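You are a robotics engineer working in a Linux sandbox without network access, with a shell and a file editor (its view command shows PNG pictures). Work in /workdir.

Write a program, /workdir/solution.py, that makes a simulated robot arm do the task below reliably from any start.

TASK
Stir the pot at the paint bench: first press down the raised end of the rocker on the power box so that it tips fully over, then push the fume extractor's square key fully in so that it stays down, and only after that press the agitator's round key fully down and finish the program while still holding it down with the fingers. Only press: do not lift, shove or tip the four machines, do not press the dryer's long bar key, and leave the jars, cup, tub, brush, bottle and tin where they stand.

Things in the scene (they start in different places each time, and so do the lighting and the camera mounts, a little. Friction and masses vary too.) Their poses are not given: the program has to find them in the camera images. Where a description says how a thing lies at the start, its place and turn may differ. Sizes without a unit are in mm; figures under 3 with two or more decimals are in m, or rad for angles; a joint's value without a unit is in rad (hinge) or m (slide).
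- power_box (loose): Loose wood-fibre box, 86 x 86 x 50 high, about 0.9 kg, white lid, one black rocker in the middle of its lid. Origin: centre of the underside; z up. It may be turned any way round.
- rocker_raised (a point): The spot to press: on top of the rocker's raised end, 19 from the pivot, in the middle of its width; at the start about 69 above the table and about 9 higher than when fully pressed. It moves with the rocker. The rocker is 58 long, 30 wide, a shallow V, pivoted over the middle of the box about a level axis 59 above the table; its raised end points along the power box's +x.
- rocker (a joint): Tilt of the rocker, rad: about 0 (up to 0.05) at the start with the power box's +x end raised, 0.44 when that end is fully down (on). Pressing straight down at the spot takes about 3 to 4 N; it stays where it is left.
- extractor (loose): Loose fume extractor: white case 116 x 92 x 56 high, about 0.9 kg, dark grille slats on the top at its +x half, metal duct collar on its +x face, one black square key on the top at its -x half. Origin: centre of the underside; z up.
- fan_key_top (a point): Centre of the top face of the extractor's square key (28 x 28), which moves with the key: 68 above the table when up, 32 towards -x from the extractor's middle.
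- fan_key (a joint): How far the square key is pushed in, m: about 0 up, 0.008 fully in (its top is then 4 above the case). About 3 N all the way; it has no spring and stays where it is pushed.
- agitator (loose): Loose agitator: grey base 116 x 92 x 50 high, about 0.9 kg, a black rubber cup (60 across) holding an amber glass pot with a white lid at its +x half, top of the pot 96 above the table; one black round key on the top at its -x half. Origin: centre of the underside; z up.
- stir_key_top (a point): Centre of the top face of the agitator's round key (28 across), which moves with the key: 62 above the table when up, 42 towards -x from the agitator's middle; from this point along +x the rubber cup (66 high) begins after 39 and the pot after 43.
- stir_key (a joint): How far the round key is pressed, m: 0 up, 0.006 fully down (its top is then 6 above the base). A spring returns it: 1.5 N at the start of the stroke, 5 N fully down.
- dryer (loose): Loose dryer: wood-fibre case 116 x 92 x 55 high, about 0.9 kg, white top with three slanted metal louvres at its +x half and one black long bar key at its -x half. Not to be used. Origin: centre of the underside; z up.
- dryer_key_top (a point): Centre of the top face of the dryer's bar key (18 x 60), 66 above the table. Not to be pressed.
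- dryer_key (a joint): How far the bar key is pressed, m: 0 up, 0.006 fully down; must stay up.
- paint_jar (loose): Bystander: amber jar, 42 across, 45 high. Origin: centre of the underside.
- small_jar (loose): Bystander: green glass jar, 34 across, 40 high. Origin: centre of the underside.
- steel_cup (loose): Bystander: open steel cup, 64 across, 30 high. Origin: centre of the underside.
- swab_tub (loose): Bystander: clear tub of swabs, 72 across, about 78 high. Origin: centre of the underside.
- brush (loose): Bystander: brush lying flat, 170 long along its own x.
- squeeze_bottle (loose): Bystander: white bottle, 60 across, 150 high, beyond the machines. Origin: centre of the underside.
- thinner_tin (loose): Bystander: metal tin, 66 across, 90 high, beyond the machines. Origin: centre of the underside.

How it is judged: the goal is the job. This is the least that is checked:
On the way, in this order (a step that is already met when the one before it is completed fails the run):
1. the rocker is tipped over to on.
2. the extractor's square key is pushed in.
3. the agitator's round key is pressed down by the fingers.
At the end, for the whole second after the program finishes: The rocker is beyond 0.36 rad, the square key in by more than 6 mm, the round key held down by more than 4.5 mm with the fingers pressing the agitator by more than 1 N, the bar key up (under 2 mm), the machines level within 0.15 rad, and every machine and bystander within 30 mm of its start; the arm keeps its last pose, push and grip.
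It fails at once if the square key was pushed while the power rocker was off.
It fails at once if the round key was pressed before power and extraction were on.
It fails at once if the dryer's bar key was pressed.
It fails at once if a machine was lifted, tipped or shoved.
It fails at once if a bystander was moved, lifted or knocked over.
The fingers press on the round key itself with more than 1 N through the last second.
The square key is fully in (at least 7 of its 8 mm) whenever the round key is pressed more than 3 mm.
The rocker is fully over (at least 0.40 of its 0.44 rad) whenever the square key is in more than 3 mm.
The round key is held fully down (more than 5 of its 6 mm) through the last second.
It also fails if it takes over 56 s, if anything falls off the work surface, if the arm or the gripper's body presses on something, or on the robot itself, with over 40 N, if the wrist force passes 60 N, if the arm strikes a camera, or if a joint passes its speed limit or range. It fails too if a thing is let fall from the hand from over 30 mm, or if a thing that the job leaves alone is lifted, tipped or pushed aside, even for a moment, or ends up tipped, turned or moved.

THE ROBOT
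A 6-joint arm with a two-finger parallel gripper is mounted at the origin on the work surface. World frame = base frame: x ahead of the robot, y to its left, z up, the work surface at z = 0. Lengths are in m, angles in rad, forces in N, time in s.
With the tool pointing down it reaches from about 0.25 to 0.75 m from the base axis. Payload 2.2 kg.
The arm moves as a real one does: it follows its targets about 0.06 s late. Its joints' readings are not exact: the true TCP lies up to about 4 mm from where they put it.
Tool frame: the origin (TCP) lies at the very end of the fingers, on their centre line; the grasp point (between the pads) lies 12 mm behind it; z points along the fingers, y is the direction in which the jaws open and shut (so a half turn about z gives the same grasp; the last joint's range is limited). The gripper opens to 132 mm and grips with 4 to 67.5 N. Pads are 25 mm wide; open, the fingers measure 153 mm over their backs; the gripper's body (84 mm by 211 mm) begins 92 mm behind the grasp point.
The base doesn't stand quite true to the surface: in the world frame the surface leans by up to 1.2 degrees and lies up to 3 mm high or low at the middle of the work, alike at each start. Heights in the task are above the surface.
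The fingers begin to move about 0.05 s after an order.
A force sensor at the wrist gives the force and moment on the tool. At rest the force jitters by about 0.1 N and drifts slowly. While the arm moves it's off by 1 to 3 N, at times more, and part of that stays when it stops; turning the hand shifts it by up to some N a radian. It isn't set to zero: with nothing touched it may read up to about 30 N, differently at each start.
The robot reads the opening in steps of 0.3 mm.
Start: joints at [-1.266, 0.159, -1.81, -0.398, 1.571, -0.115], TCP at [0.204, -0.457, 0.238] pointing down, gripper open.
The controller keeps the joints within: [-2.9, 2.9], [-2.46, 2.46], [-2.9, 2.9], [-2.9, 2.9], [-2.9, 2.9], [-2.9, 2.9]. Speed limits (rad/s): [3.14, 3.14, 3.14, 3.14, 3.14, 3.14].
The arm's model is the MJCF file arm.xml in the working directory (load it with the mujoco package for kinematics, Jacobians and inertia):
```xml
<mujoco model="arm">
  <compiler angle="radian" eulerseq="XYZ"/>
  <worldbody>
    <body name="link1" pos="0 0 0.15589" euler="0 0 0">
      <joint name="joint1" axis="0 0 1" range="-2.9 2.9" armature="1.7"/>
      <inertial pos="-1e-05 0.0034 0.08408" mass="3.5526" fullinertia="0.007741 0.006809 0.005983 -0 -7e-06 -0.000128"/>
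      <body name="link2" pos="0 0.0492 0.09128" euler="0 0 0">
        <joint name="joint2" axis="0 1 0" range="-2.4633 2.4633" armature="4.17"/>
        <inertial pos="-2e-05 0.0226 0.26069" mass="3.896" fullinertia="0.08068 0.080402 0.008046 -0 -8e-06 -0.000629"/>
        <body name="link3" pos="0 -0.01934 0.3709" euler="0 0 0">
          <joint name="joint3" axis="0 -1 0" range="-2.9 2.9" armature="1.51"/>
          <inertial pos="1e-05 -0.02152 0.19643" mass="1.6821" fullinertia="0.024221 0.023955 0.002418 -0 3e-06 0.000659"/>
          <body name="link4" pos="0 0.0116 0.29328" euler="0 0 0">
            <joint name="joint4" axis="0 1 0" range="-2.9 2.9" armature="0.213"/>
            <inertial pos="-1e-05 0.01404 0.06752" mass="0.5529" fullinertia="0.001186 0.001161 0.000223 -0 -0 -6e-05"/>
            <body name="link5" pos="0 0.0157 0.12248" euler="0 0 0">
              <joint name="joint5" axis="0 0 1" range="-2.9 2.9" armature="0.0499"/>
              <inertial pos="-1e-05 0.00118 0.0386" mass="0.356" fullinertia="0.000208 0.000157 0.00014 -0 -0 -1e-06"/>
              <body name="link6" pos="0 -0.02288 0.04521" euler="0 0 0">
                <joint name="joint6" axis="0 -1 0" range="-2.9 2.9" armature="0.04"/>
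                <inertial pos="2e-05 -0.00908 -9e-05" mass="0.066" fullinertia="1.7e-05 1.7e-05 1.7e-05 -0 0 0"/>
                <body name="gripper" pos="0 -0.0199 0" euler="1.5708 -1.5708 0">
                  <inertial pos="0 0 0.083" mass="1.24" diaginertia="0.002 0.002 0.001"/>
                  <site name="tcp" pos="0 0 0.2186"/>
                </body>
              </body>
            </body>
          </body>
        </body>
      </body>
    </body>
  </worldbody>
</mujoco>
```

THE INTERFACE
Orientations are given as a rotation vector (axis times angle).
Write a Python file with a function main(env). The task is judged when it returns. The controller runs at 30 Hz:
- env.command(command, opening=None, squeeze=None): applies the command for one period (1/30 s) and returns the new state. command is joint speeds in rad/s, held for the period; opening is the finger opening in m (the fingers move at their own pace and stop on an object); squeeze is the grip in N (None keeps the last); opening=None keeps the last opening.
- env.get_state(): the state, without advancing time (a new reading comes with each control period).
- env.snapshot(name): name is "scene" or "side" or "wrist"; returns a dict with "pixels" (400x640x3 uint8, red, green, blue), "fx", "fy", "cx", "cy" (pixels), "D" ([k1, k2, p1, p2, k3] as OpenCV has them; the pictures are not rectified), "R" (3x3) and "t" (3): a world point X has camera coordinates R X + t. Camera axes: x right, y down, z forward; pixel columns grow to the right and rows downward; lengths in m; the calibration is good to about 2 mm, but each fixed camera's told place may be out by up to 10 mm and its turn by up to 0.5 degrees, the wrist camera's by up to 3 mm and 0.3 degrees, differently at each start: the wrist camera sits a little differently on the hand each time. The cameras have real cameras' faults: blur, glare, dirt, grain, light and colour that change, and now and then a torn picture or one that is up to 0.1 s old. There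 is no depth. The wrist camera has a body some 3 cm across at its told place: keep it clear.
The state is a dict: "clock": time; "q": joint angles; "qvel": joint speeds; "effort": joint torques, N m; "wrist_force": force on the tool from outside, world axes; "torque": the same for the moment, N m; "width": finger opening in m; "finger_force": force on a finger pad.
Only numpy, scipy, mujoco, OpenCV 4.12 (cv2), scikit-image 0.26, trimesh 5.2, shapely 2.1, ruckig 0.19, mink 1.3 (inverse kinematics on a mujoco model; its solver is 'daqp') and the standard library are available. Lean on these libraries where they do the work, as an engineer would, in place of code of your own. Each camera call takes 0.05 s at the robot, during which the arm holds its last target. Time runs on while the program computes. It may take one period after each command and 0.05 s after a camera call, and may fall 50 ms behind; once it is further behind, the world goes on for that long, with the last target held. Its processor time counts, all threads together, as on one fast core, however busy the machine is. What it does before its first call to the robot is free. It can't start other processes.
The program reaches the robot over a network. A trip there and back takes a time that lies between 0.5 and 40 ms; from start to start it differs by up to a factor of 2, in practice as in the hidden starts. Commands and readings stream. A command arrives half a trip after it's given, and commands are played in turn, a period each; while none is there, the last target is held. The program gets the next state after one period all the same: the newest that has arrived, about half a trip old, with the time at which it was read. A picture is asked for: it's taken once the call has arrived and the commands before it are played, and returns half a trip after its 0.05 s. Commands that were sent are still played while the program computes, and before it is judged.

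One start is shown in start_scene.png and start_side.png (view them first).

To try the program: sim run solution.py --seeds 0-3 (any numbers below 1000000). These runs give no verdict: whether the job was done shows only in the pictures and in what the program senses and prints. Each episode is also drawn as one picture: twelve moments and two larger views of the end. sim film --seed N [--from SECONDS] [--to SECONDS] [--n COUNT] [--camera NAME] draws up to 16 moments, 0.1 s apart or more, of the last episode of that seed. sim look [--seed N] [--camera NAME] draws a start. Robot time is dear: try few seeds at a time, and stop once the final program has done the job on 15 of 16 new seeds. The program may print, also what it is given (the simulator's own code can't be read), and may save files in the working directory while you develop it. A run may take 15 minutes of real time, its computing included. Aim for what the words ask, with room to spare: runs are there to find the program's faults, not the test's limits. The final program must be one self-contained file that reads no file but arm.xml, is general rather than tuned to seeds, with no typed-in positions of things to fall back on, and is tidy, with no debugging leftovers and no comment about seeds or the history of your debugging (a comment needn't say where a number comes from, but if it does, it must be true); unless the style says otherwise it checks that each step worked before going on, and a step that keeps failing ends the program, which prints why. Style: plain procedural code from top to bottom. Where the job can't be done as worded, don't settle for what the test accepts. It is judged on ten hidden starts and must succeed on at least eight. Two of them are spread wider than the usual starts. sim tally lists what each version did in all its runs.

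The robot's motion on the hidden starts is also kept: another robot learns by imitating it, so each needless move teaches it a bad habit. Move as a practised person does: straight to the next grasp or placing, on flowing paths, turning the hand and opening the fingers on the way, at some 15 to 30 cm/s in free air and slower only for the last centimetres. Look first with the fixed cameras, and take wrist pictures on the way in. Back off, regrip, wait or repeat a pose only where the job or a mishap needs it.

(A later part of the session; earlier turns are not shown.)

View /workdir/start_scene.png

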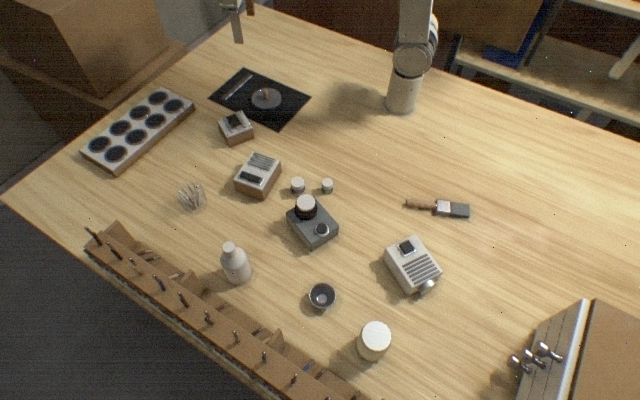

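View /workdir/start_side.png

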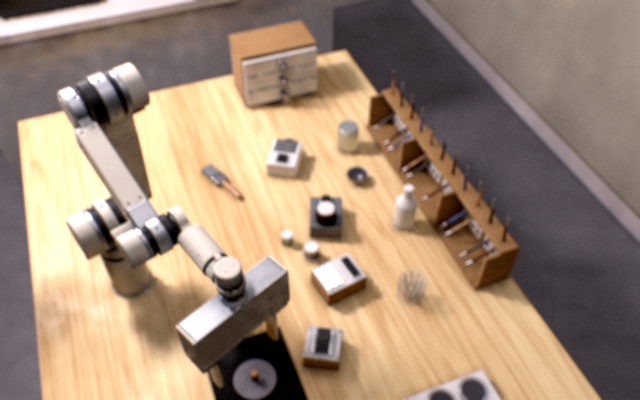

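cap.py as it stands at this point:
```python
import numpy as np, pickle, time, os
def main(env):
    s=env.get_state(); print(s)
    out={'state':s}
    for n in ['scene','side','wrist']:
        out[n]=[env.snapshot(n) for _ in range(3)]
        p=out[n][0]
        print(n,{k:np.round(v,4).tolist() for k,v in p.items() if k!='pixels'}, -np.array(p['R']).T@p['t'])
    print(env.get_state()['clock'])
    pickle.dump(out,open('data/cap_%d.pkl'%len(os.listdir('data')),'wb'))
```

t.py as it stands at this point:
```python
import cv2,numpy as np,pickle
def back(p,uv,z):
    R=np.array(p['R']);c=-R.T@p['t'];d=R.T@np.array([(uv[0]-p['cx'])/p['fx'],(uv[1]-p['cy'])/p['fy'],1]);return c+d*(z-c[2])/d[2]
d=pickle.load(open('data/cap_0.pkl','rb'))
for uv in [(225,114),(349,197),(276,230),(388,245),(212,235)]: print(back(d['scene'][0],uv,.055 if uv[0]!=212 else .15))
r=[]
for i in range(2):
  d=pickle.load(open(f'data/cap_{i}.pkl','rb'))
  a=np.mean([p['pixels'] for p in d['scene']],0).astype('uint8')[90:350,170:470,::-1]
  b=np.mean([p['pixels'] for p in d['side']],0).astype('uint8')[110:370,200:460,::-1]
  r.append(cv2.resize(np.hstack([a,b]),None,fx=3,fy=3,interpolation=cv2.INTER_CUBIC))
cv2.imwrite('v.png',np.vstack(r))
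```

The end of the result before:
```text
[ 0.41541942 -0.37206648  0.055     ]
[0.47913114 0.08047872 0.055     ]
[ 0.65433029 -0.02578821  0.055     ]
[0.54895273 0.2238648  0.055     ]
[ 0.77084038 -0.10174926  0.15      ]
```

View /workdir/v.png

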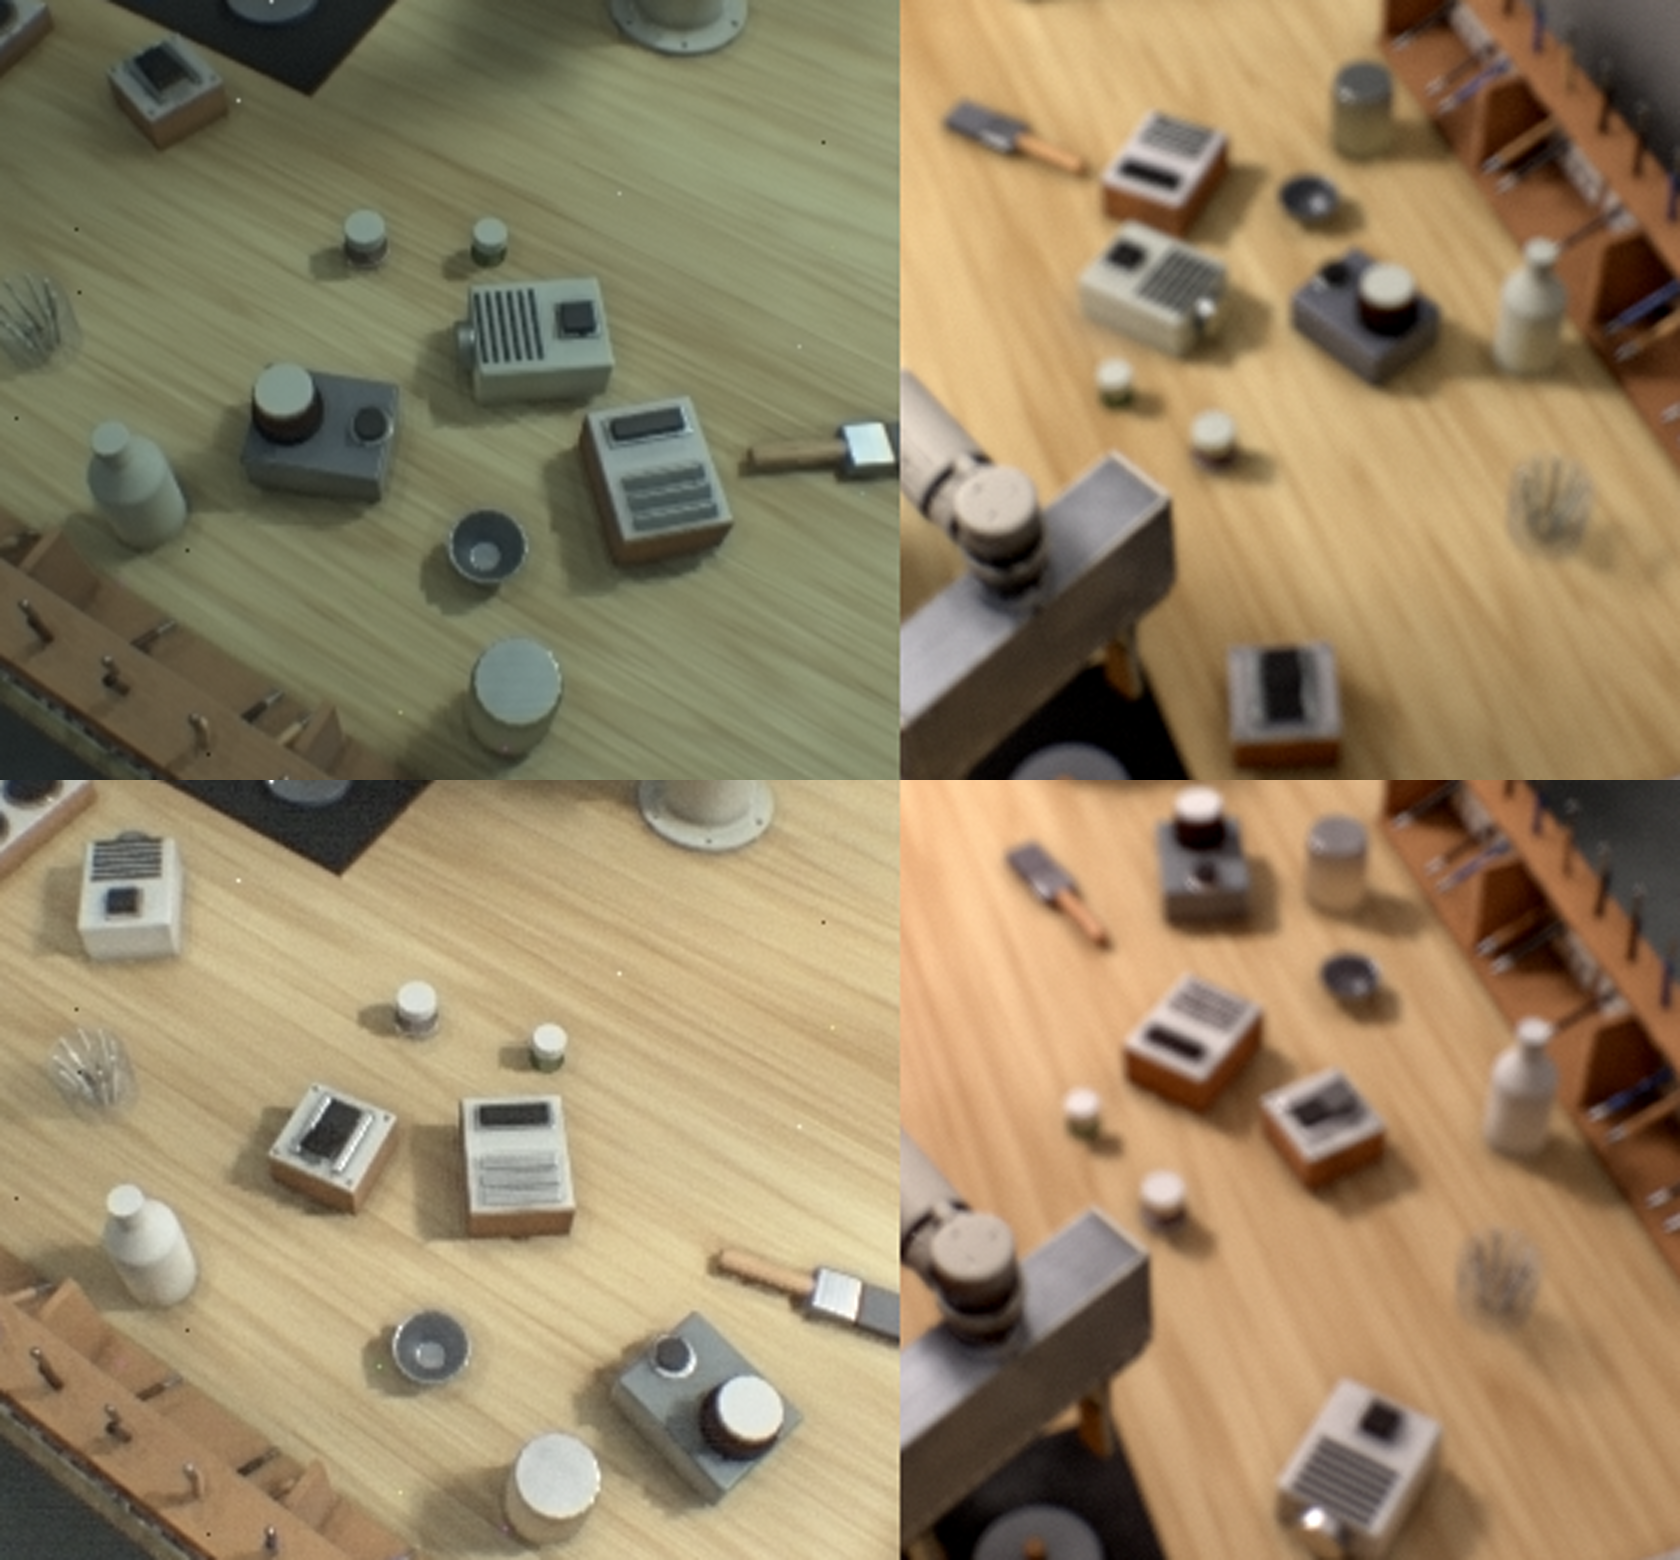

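```bash
cd /workdir; cat > survey.py <<'E'
import numpy as np, pickle, os, mujoco
from scipy.spatial.transform import Rotation as Rot
M=mujoco.MjModel.from_xml_path('arm.xml');D=mujoco.MjData(M)
def fk(q):
    D.qpos[:]=q;mujoco.mj_kinematics(M,D);mujoco.mj_comPos(M,D)
    J=np.zeros((6,6));mujoco.mj_jacSite(M,D,J[:3],J[3:],0)
    return D.site_xpos[0].copy(),D.site_xmat[0].reshape(3,3).copy(),J
def ik(p,R,q):
    q=q.copy()
    for _ in range(30):
        a,B,J=fk(q);e=np.r_[p-a,Rot.from_matrix(R@B.T).as_rotvec()]
        if abs(e).max()<1e-6:break
        q+=np.linalg.solve(J.T@J+1e-6*np.eye(6),J.T@e)
    return q
def down(y): return Rot.from_euler('z',y).as_matrix()@np.diag([1,-1,-1.])
def back(p,uv,z):
    R=np.array(p['R']);c=-R.T@p['t'];d=R.T@np.array([(uv[0]-p['cx'])/p['fx'],(uv[1]-p['cy'])/p['fy'],1]);return c+d*(z-c[2])/d[2]
def main(env):
    s=env.get_state();q=s['q'].copy();p,R,_=fk(q);yaw=np.arctan2(R[1,0],R[0,0]);print(p,R,yaw)
    sc=env.snapshot('scene')
    k=0 if abs(sc['t'][0]-.3007)<.002 else 1
    uv=[[(225,114),(349,197),(276,230),(388,245)],[(213,126),(281,208),(342,214),(406,295)]][k]
    out=[];log=[]
    def go(p1,y1):
        nonlocal p,yaw,q
        n=int(30*max(.7,np.linalg.norm(p1-p)/.2,abs(y1-yaw)/1.))
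        for i in range(1,n+1):
            u=i/n;u=u**3*(10-15*u+6*u*u)
            q1=ik(p+(p1-p)*u,down(yaw+(y1-yaw)*u),q);s=env.command((q1-q)*30,opening=0.,squeeze=20);q=q1;log.append((q,s))
        p,yaw=p1,y1
        for i in range(6):s=env.command(np.zeros(6));log.append((q,s))
        out.append((env.snapshot('wrist'),env.get_state()))
    for j,u in enumerate(uv):
        c=back(sc,u,.055);az=np.arctan2(c[1],c[0]);y0=az+Y0(R)
        f=np.array([np.cos(az),np.sin(az),0])
        go(c+[0,0,.15]-.04*f,y0)
        go(c+[0,0,.075]-.04*f,y0)
        if j==k:
            go(c+[0,0,.05]-.04*f,y0)
            go(c+[0,0,.075],y0+.8)
            go(c+[0,0,.075],y0-.8)
        go(c+[0,0,.15]-.0*f,y0)
    pickle.dump((out,log),open(f'data/sv_{k}.pkl','wb'))
def Y0(R): return np.arctan2(R[1,0],R[0,0])-np.arctan2(-.457,.204)
E
sim run survey.py --seeds 0-1; python -c "
import cv2,numpy as np,pickle
for k in range(2):
  o,l=pickle.load(open(f'data/sv_{k}.pkl','rb'))
  ims=[a['pixels'][...,::-1] for a,_ in o]
  cv2.imwrite(f'v{k}.png',np.vstack([np.hstack(ims[i:i+3]) for i in range(0,15,3)]))
"
```

View /workdir/v0.png

View /workdir/v1.png

```text
seed 0: ran (19.62 s)
  peaks (forces smoothed over 0.04 s; joint_speed as a share of its limit): {'wrist_N': 1.96, 'joint_speed': 0.6}
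  printed:
    [ 0.20362267 -0.45613436  0.23761348] [[ 4.07561602e-01 -9.13177490e-01 -6.41965205e-04]
     [-9.13175231e-01 -4.07562033e-01  2.04625882e-03]
     [-2.13023813e-03 -2.47749797e-04 -9.99997700e-01]] -1.151013081551394
seed 1: ran (18.94 s)
  peaks (forces smoothed over 0.04 s; joint_speed as a share of its limit): {'wrist_N': 1.99, 'joint_speed': 0.6}
  printed:
    [ 0.20362368 -0.45613325  0.23761144] [[ 4.07558192e-01 -9.13179012e-01 -6.42255414e-04]
     [-9.13176746e-01 -4.07558623e-01  2.04929678e-03]
     [-2.13313154e-03 -2.48714983e-04 -9.99997694e-01]] -1.1510168129847813
seed 0 drawn, picture: /workdir/pics/film_4_0.png
seed 1 drawn, picture: /workdir/pics/film_4_1.png
2 run
```

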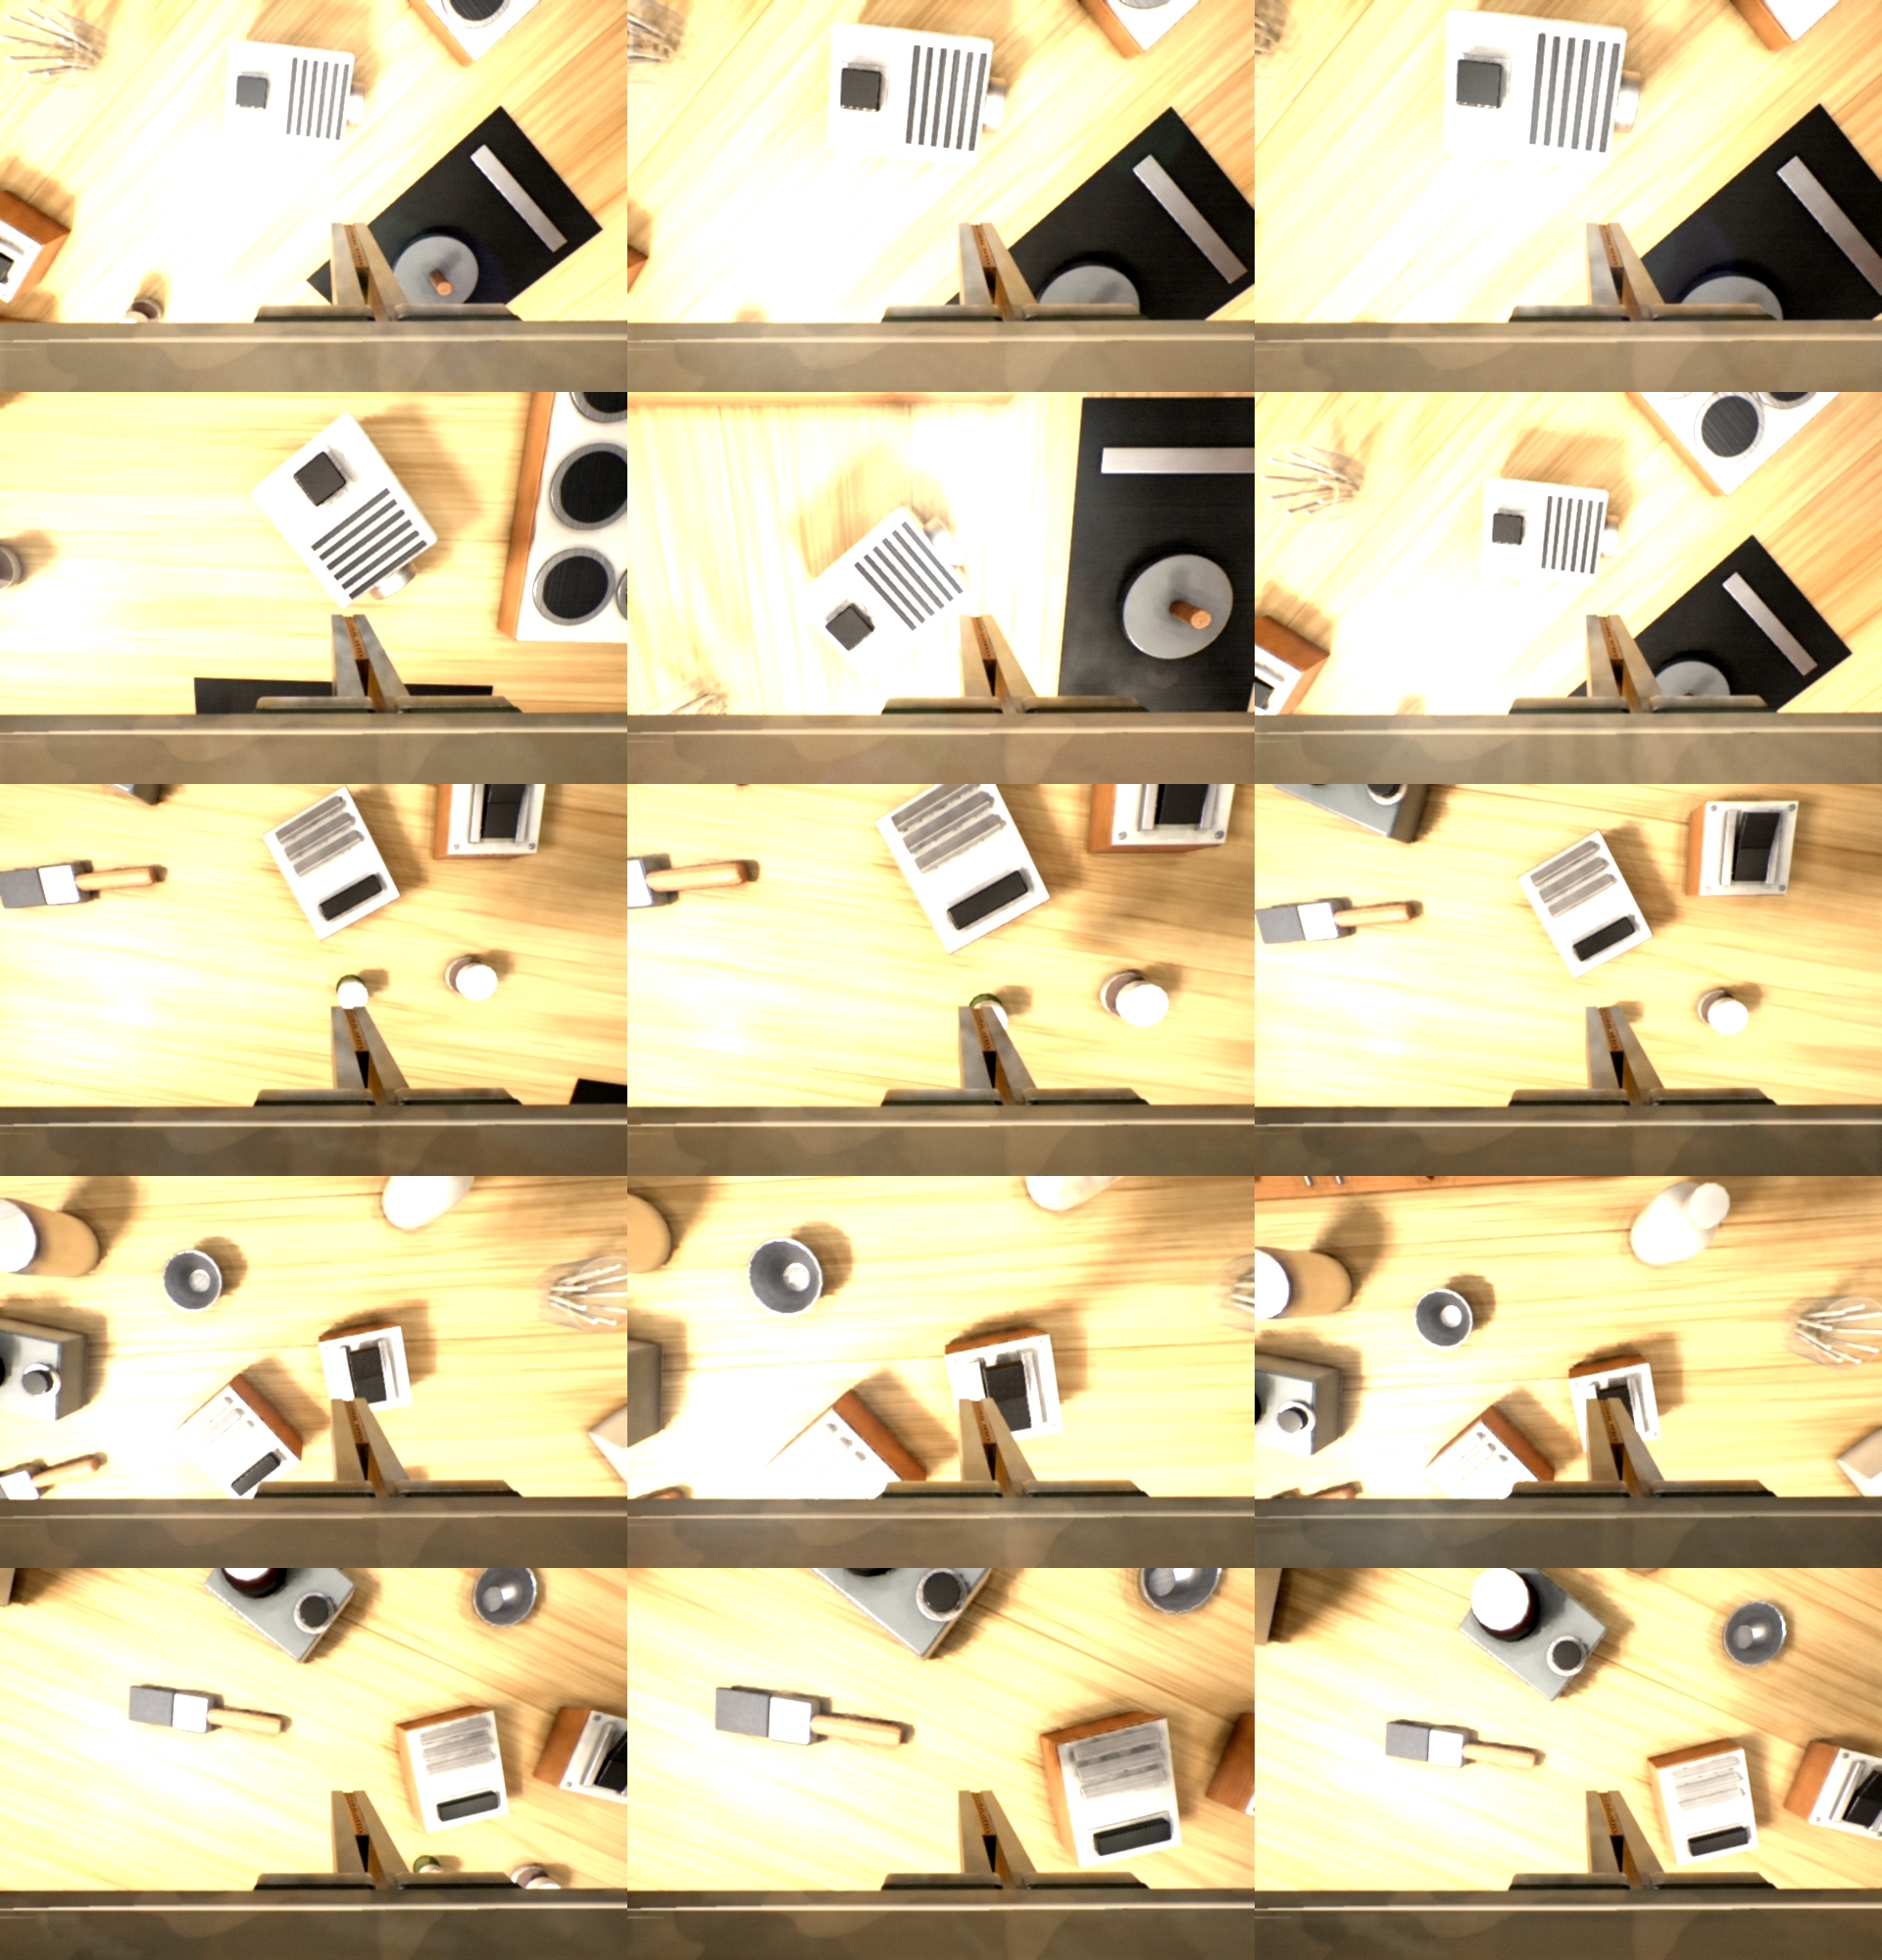

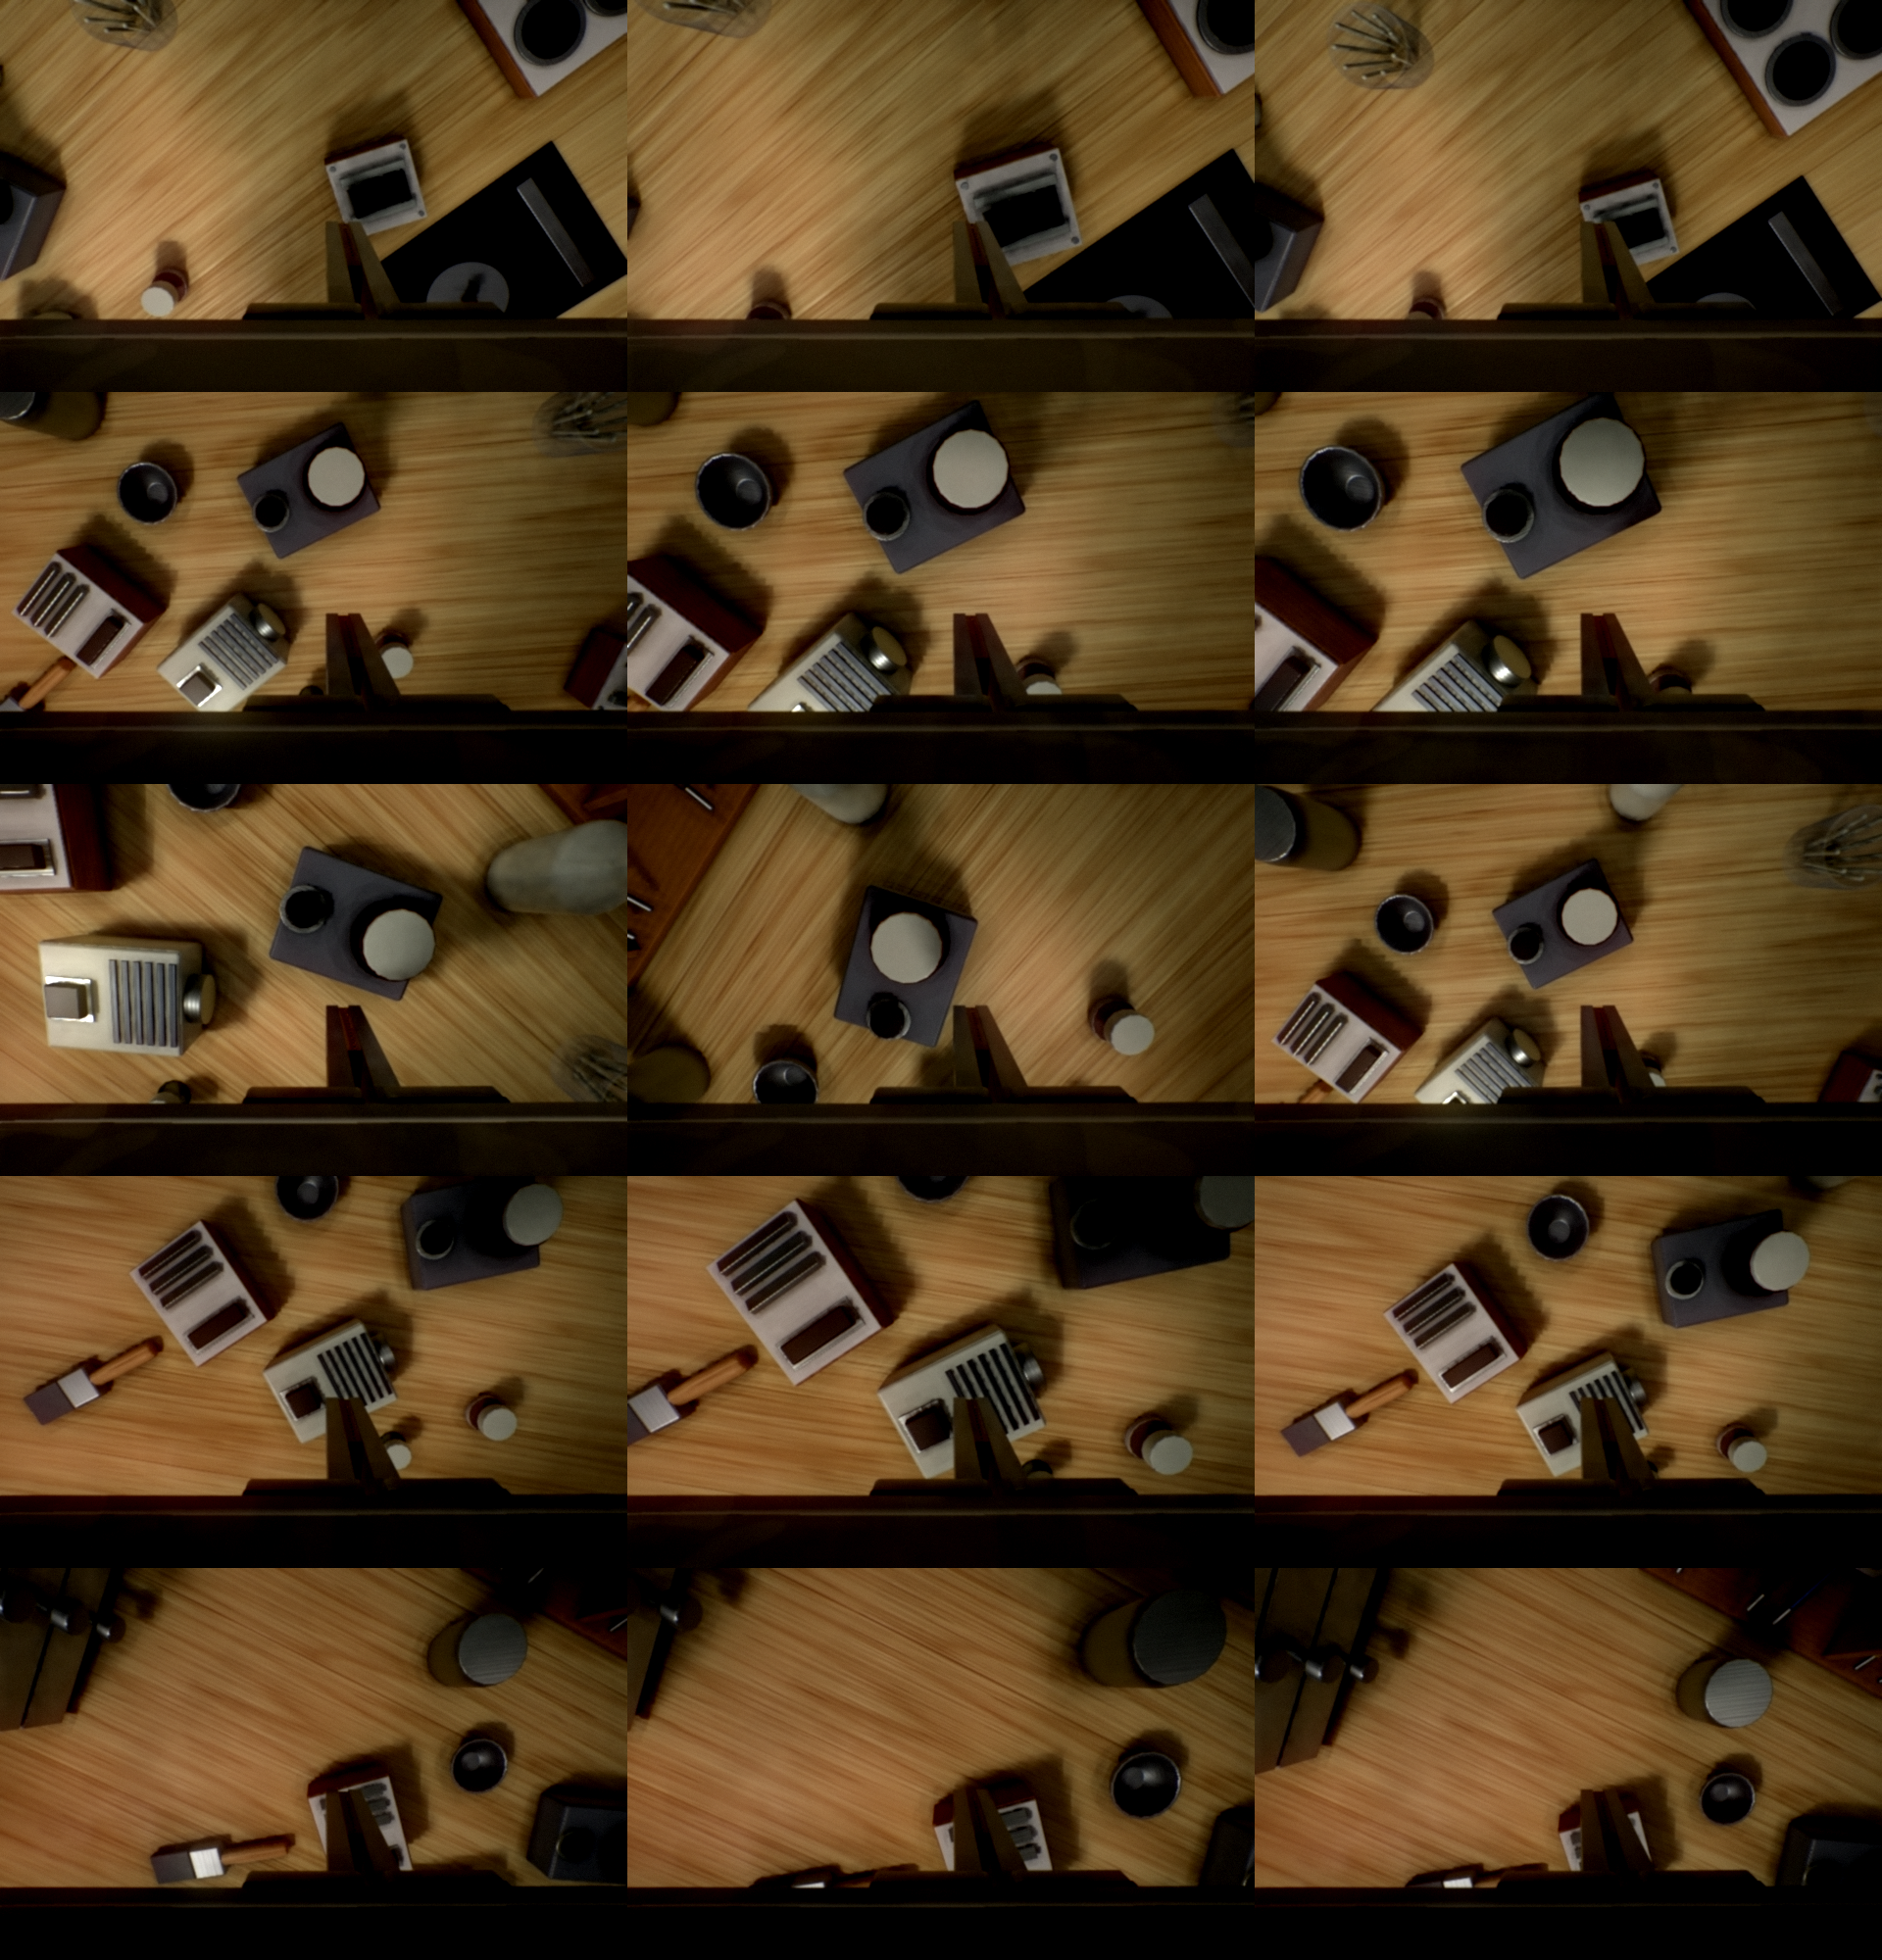

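```bash
cd /workdir; sim tally; python -c "
import cv2,numpy as np,pickle
O=[pickle.load(open(f'data/sv_{k}.pkl','rb'))[0] for k in range(2)]
def crop(k,i,u,v,r=80):
  im=cv2.copyMakeBorder(O[k][i][0]['pixels'][...,::-1],r,r,r,r,0)[v:v+2*r,u:u+2*r]
  if k==1: im=(255*(im/255.)**.55).astype('uint8')
  return cv2.resize(im,None,fx=3,fy=3,interpolation=cv2.INTER_CUBIC)
L=[(0,8,495,65),(0,10,385,210),(0,9,370,195),(1,0,385,190),(1,1,400,210),(0,2,290,85),(1,6,130,215),(1,10,170,120),(0,7,340,80),(1,4,315,100),(0,14,280,65),(1,6,350,260)]
c=[crop(*a) for a in L]
cv2.imwrite('v.png',np.vstack([np.hstack(c[i:i+4]) for i in range(0,12,4)]))
"
```

View /workdir/v.png

View /workdir/pics/film_4_1.png

```text
version 1, cap.py: 2 runs, on seeds 0-1; peak wrist force 0 N, highest fall 0 mm, largest shift of a thing to be left alone 0 mm
version 2, survey.py: 2 runs, on seeds 0-1; peak wrist force 2 N, highest fall 0 mm, largest shift of a thing to be left alone 0 mm
The program as it stands hasn't run.
```

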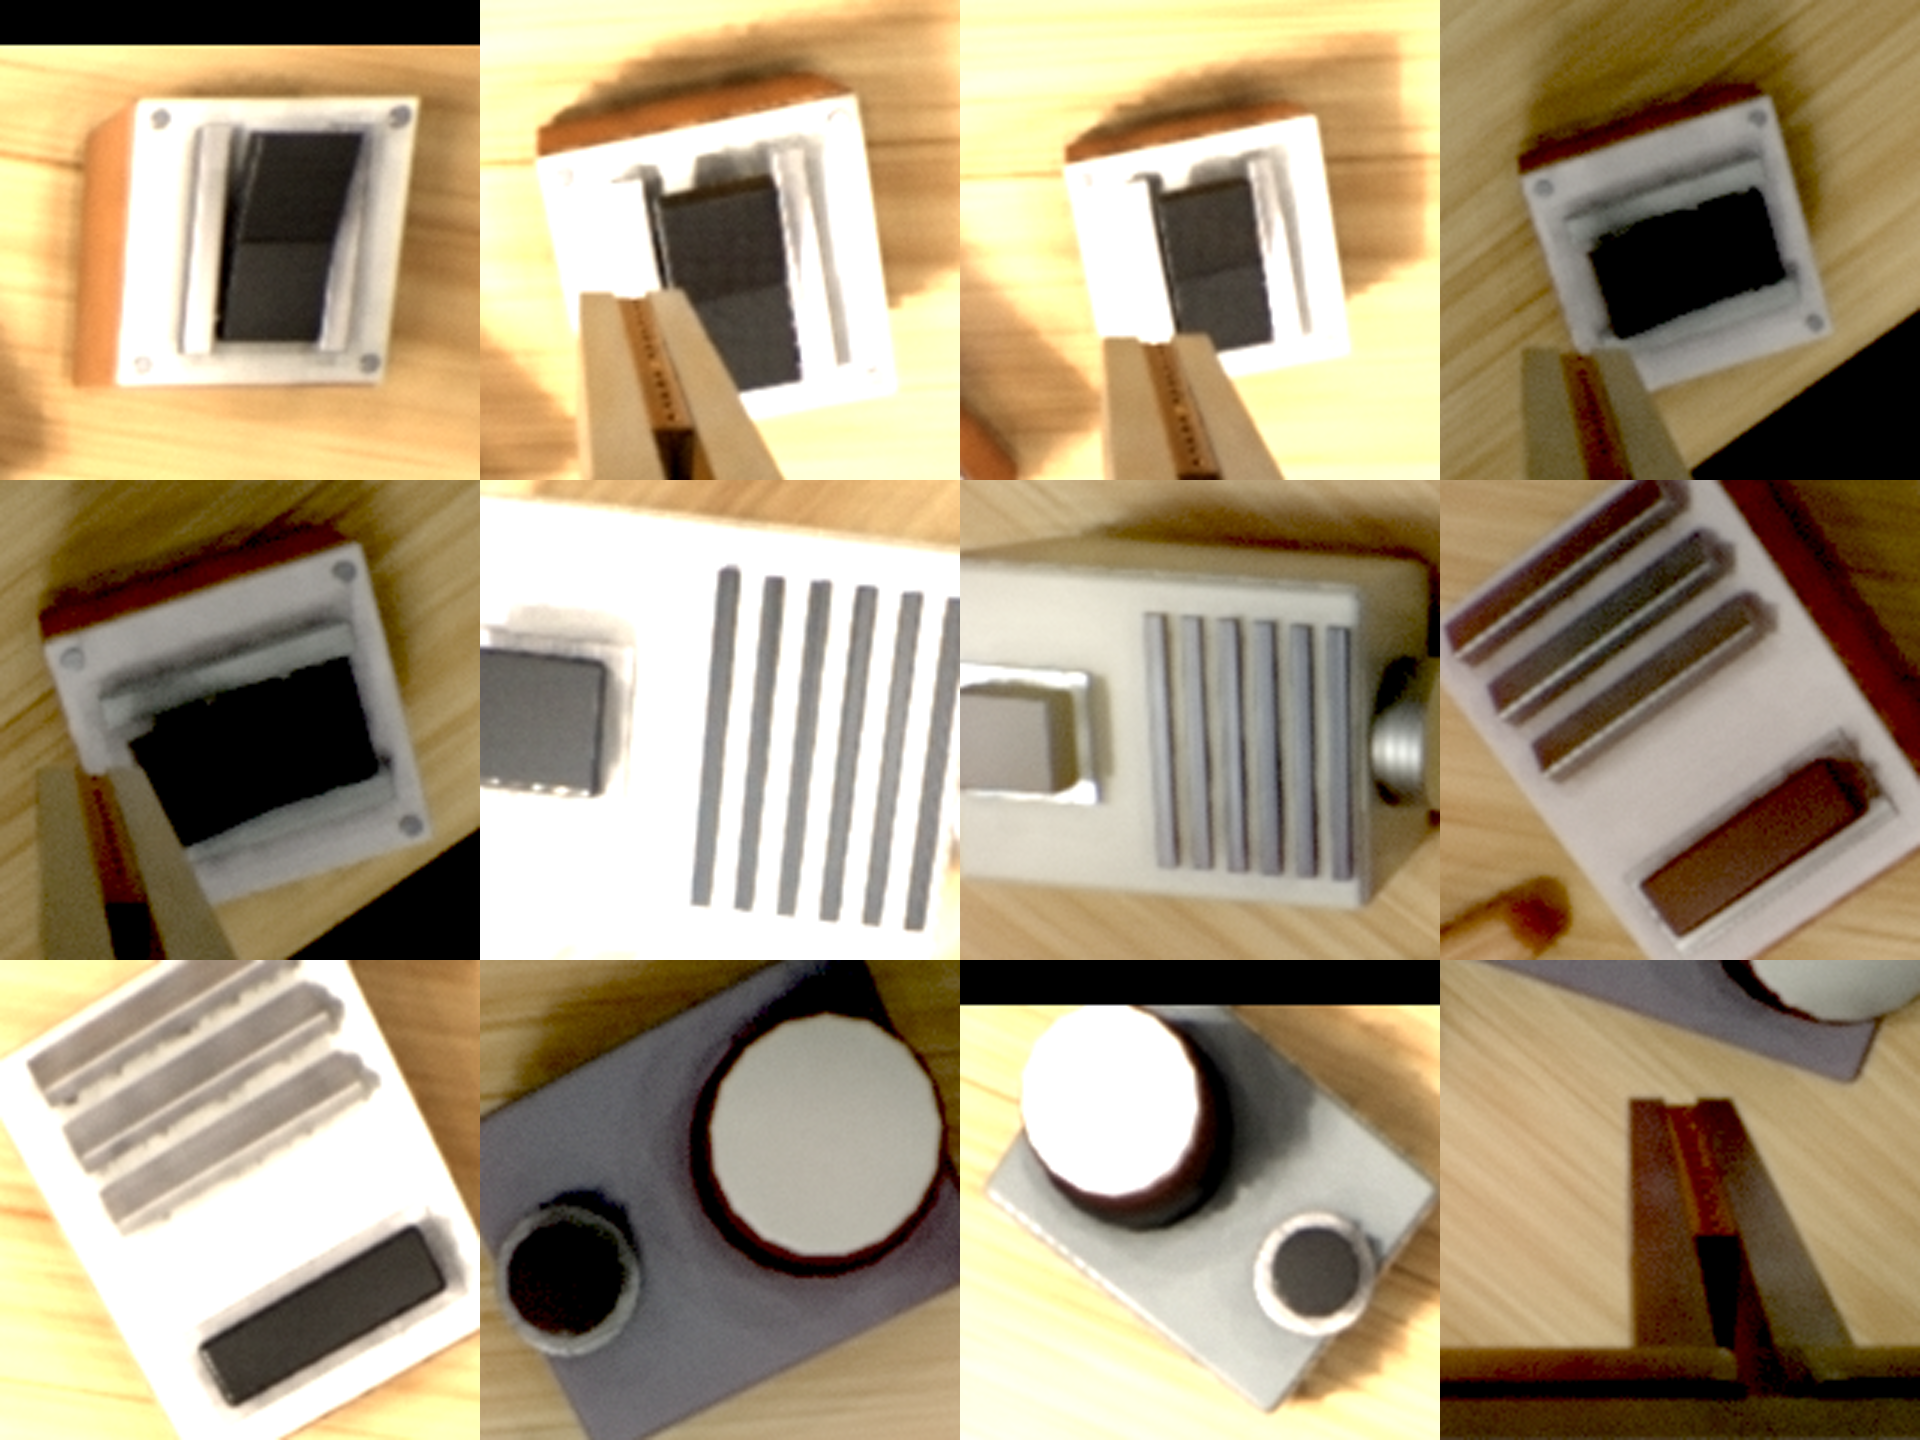

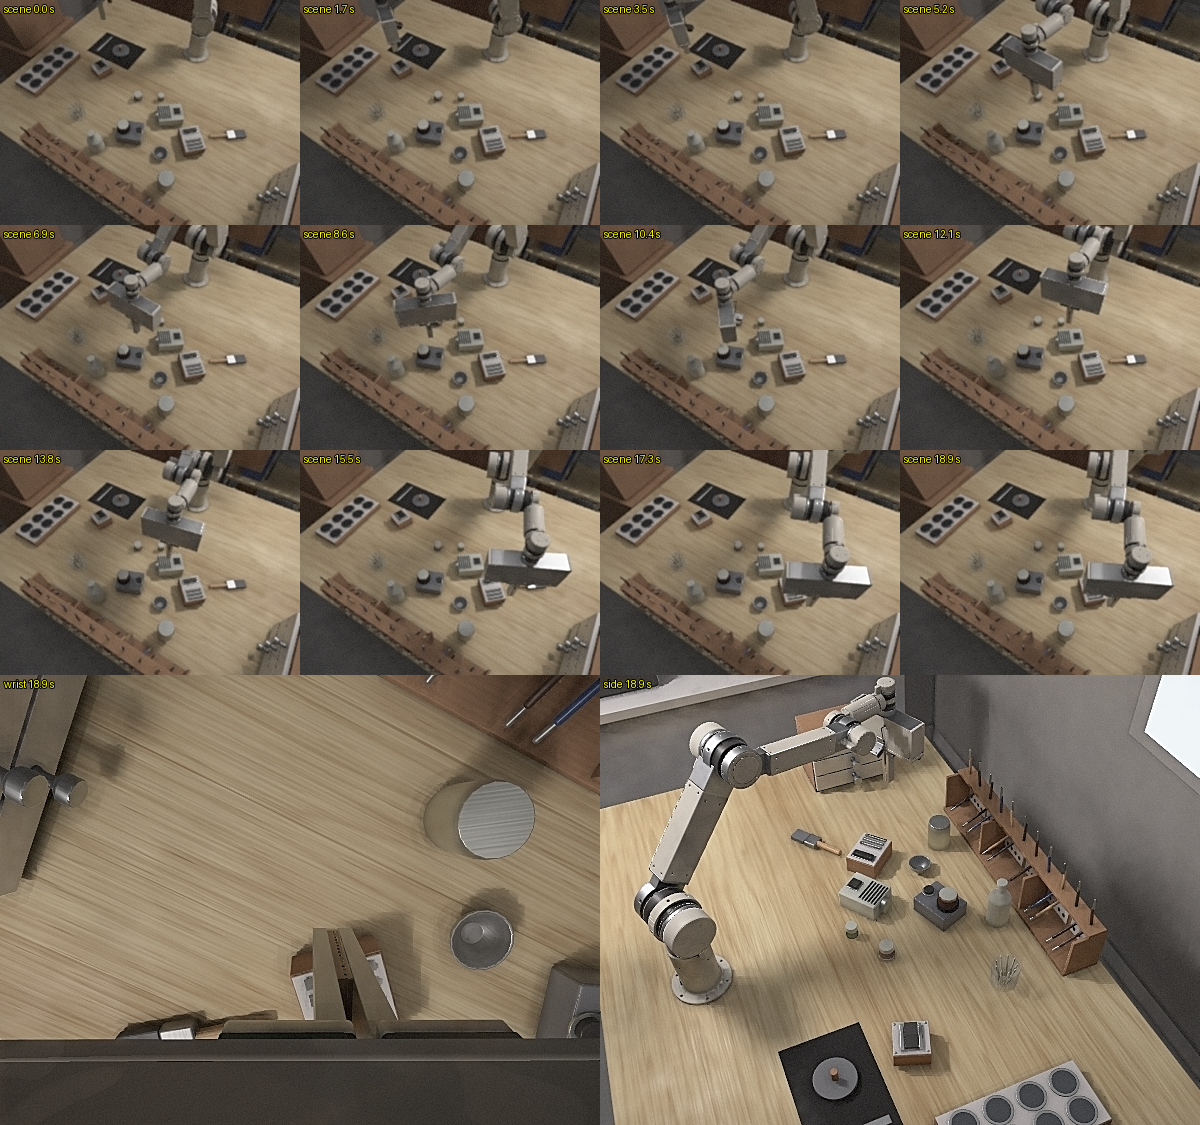

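```bash
cd /workdir; cat > cap.py <<'E'
import numpy as np, pickle
def main(env):
    out={n:[env.snapshot(n) for _ in range(2)] for n in ['scene','side']}
    key='%05d'%(abs(out['scene'][0]['t'][0])*1e5);print(key)
    pickle.dump(out,open('data/fix_%s.pkl'%key,'wb'))
E
sim run cap.py --seeds 2-13 | grep -E "seed|^    [0-9]" | paste - - 
cat > t.py <<'E'
import cv2,numpy as np,pickle
from survey import fk
O=[pickle.load(open(f'data/sv_{k}.pkl','rb')) for k in range(2)]
for k in range(2):
  for p,s in O[k][0][:3]:
    a,B,_=fk(s['q']);R=np.array(p['R']);print(np.round(B.T@(-R.T@p['t']-a),4),np.round((R@B).ravel(),3))
import matplotlib;matplotlib.use('Agg');import matplotlib.pyplot as plt
f,ax=plt.subplots(4,1,figsize=(16,10))
for k in range(2):
  l=O[k][1];t=[s['clock'] for q,s in l];F=np.array([s['wrist_force'] for q,s in l]);ax[2*k].plot(t,F-F[0])
  ax[2*k+1].plot(t,[1000*(fk(s['q'])[0]-fk(q)[0]) for q,s in l])
plt.savefig('v.png')
E
python t.py
```

```text
seed 2: ran (1.51 s)	    31898
seed 3: ran (1.51 s)	    31672
seed 4: ran (1.52 s)	    26664
seed 5: ran (1.51 s)	    33585
seed 6: ran (1.51 s)	    28866
seed 7: ran (1.52 s)	    30949
seed 8: ran (1.51 s)	    30415
seed 9: ran (1.51 s)	    30907
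seed 10: ran (1.52 s)	    31675
seed 11: ran (1.52 s)	    30693
seed 12: ran (1.51 s)	    34511
seed 13: ran (1.52 s)	    27272
[ 0.0713 -0.0179 -0.1987] [ 0.     1.     0.    -0.973  0.001 -0.231 -0.231 -0.     0.973]
[ 0.0716 -0.0179 -0.1993] [ 0.001  1.     0.    -0.973  0.001 -0.229 -0.229 -0.     0.973]
[ 0.0713 -0.0179 -0.1987] [ 0.001  1.     0.    -0.973  0.001 -0.23  -0.23  -0.     0.973]
[ 0.0713 -0.0179 -0.1987] [ 0.001  1.     0.    -0.973  0.001 -0.23  -0.23  -0.     0.973]
[ 0.0716 -0.0179 -0.1993] [ 0.001  1.     0.    -0.973  0.001 -0.229 -0.229 -0.     0.973]
[ 0.0713 -0.0178 -0.1988] [ 0.001  1.     0.    -0.973  0.001 -0.23  -0.23  -0.     0.973]
Traceback (most recent call last):
  File "/workdir/t.py", line 7, in <module>
    import matplotlib;matplotlib.use('Agg');import matplotlib.pyplot as plt
    ^^^^^^^^^^^^^^^^^
ModuleNotFoundError: No module named 'matplotlib'
```

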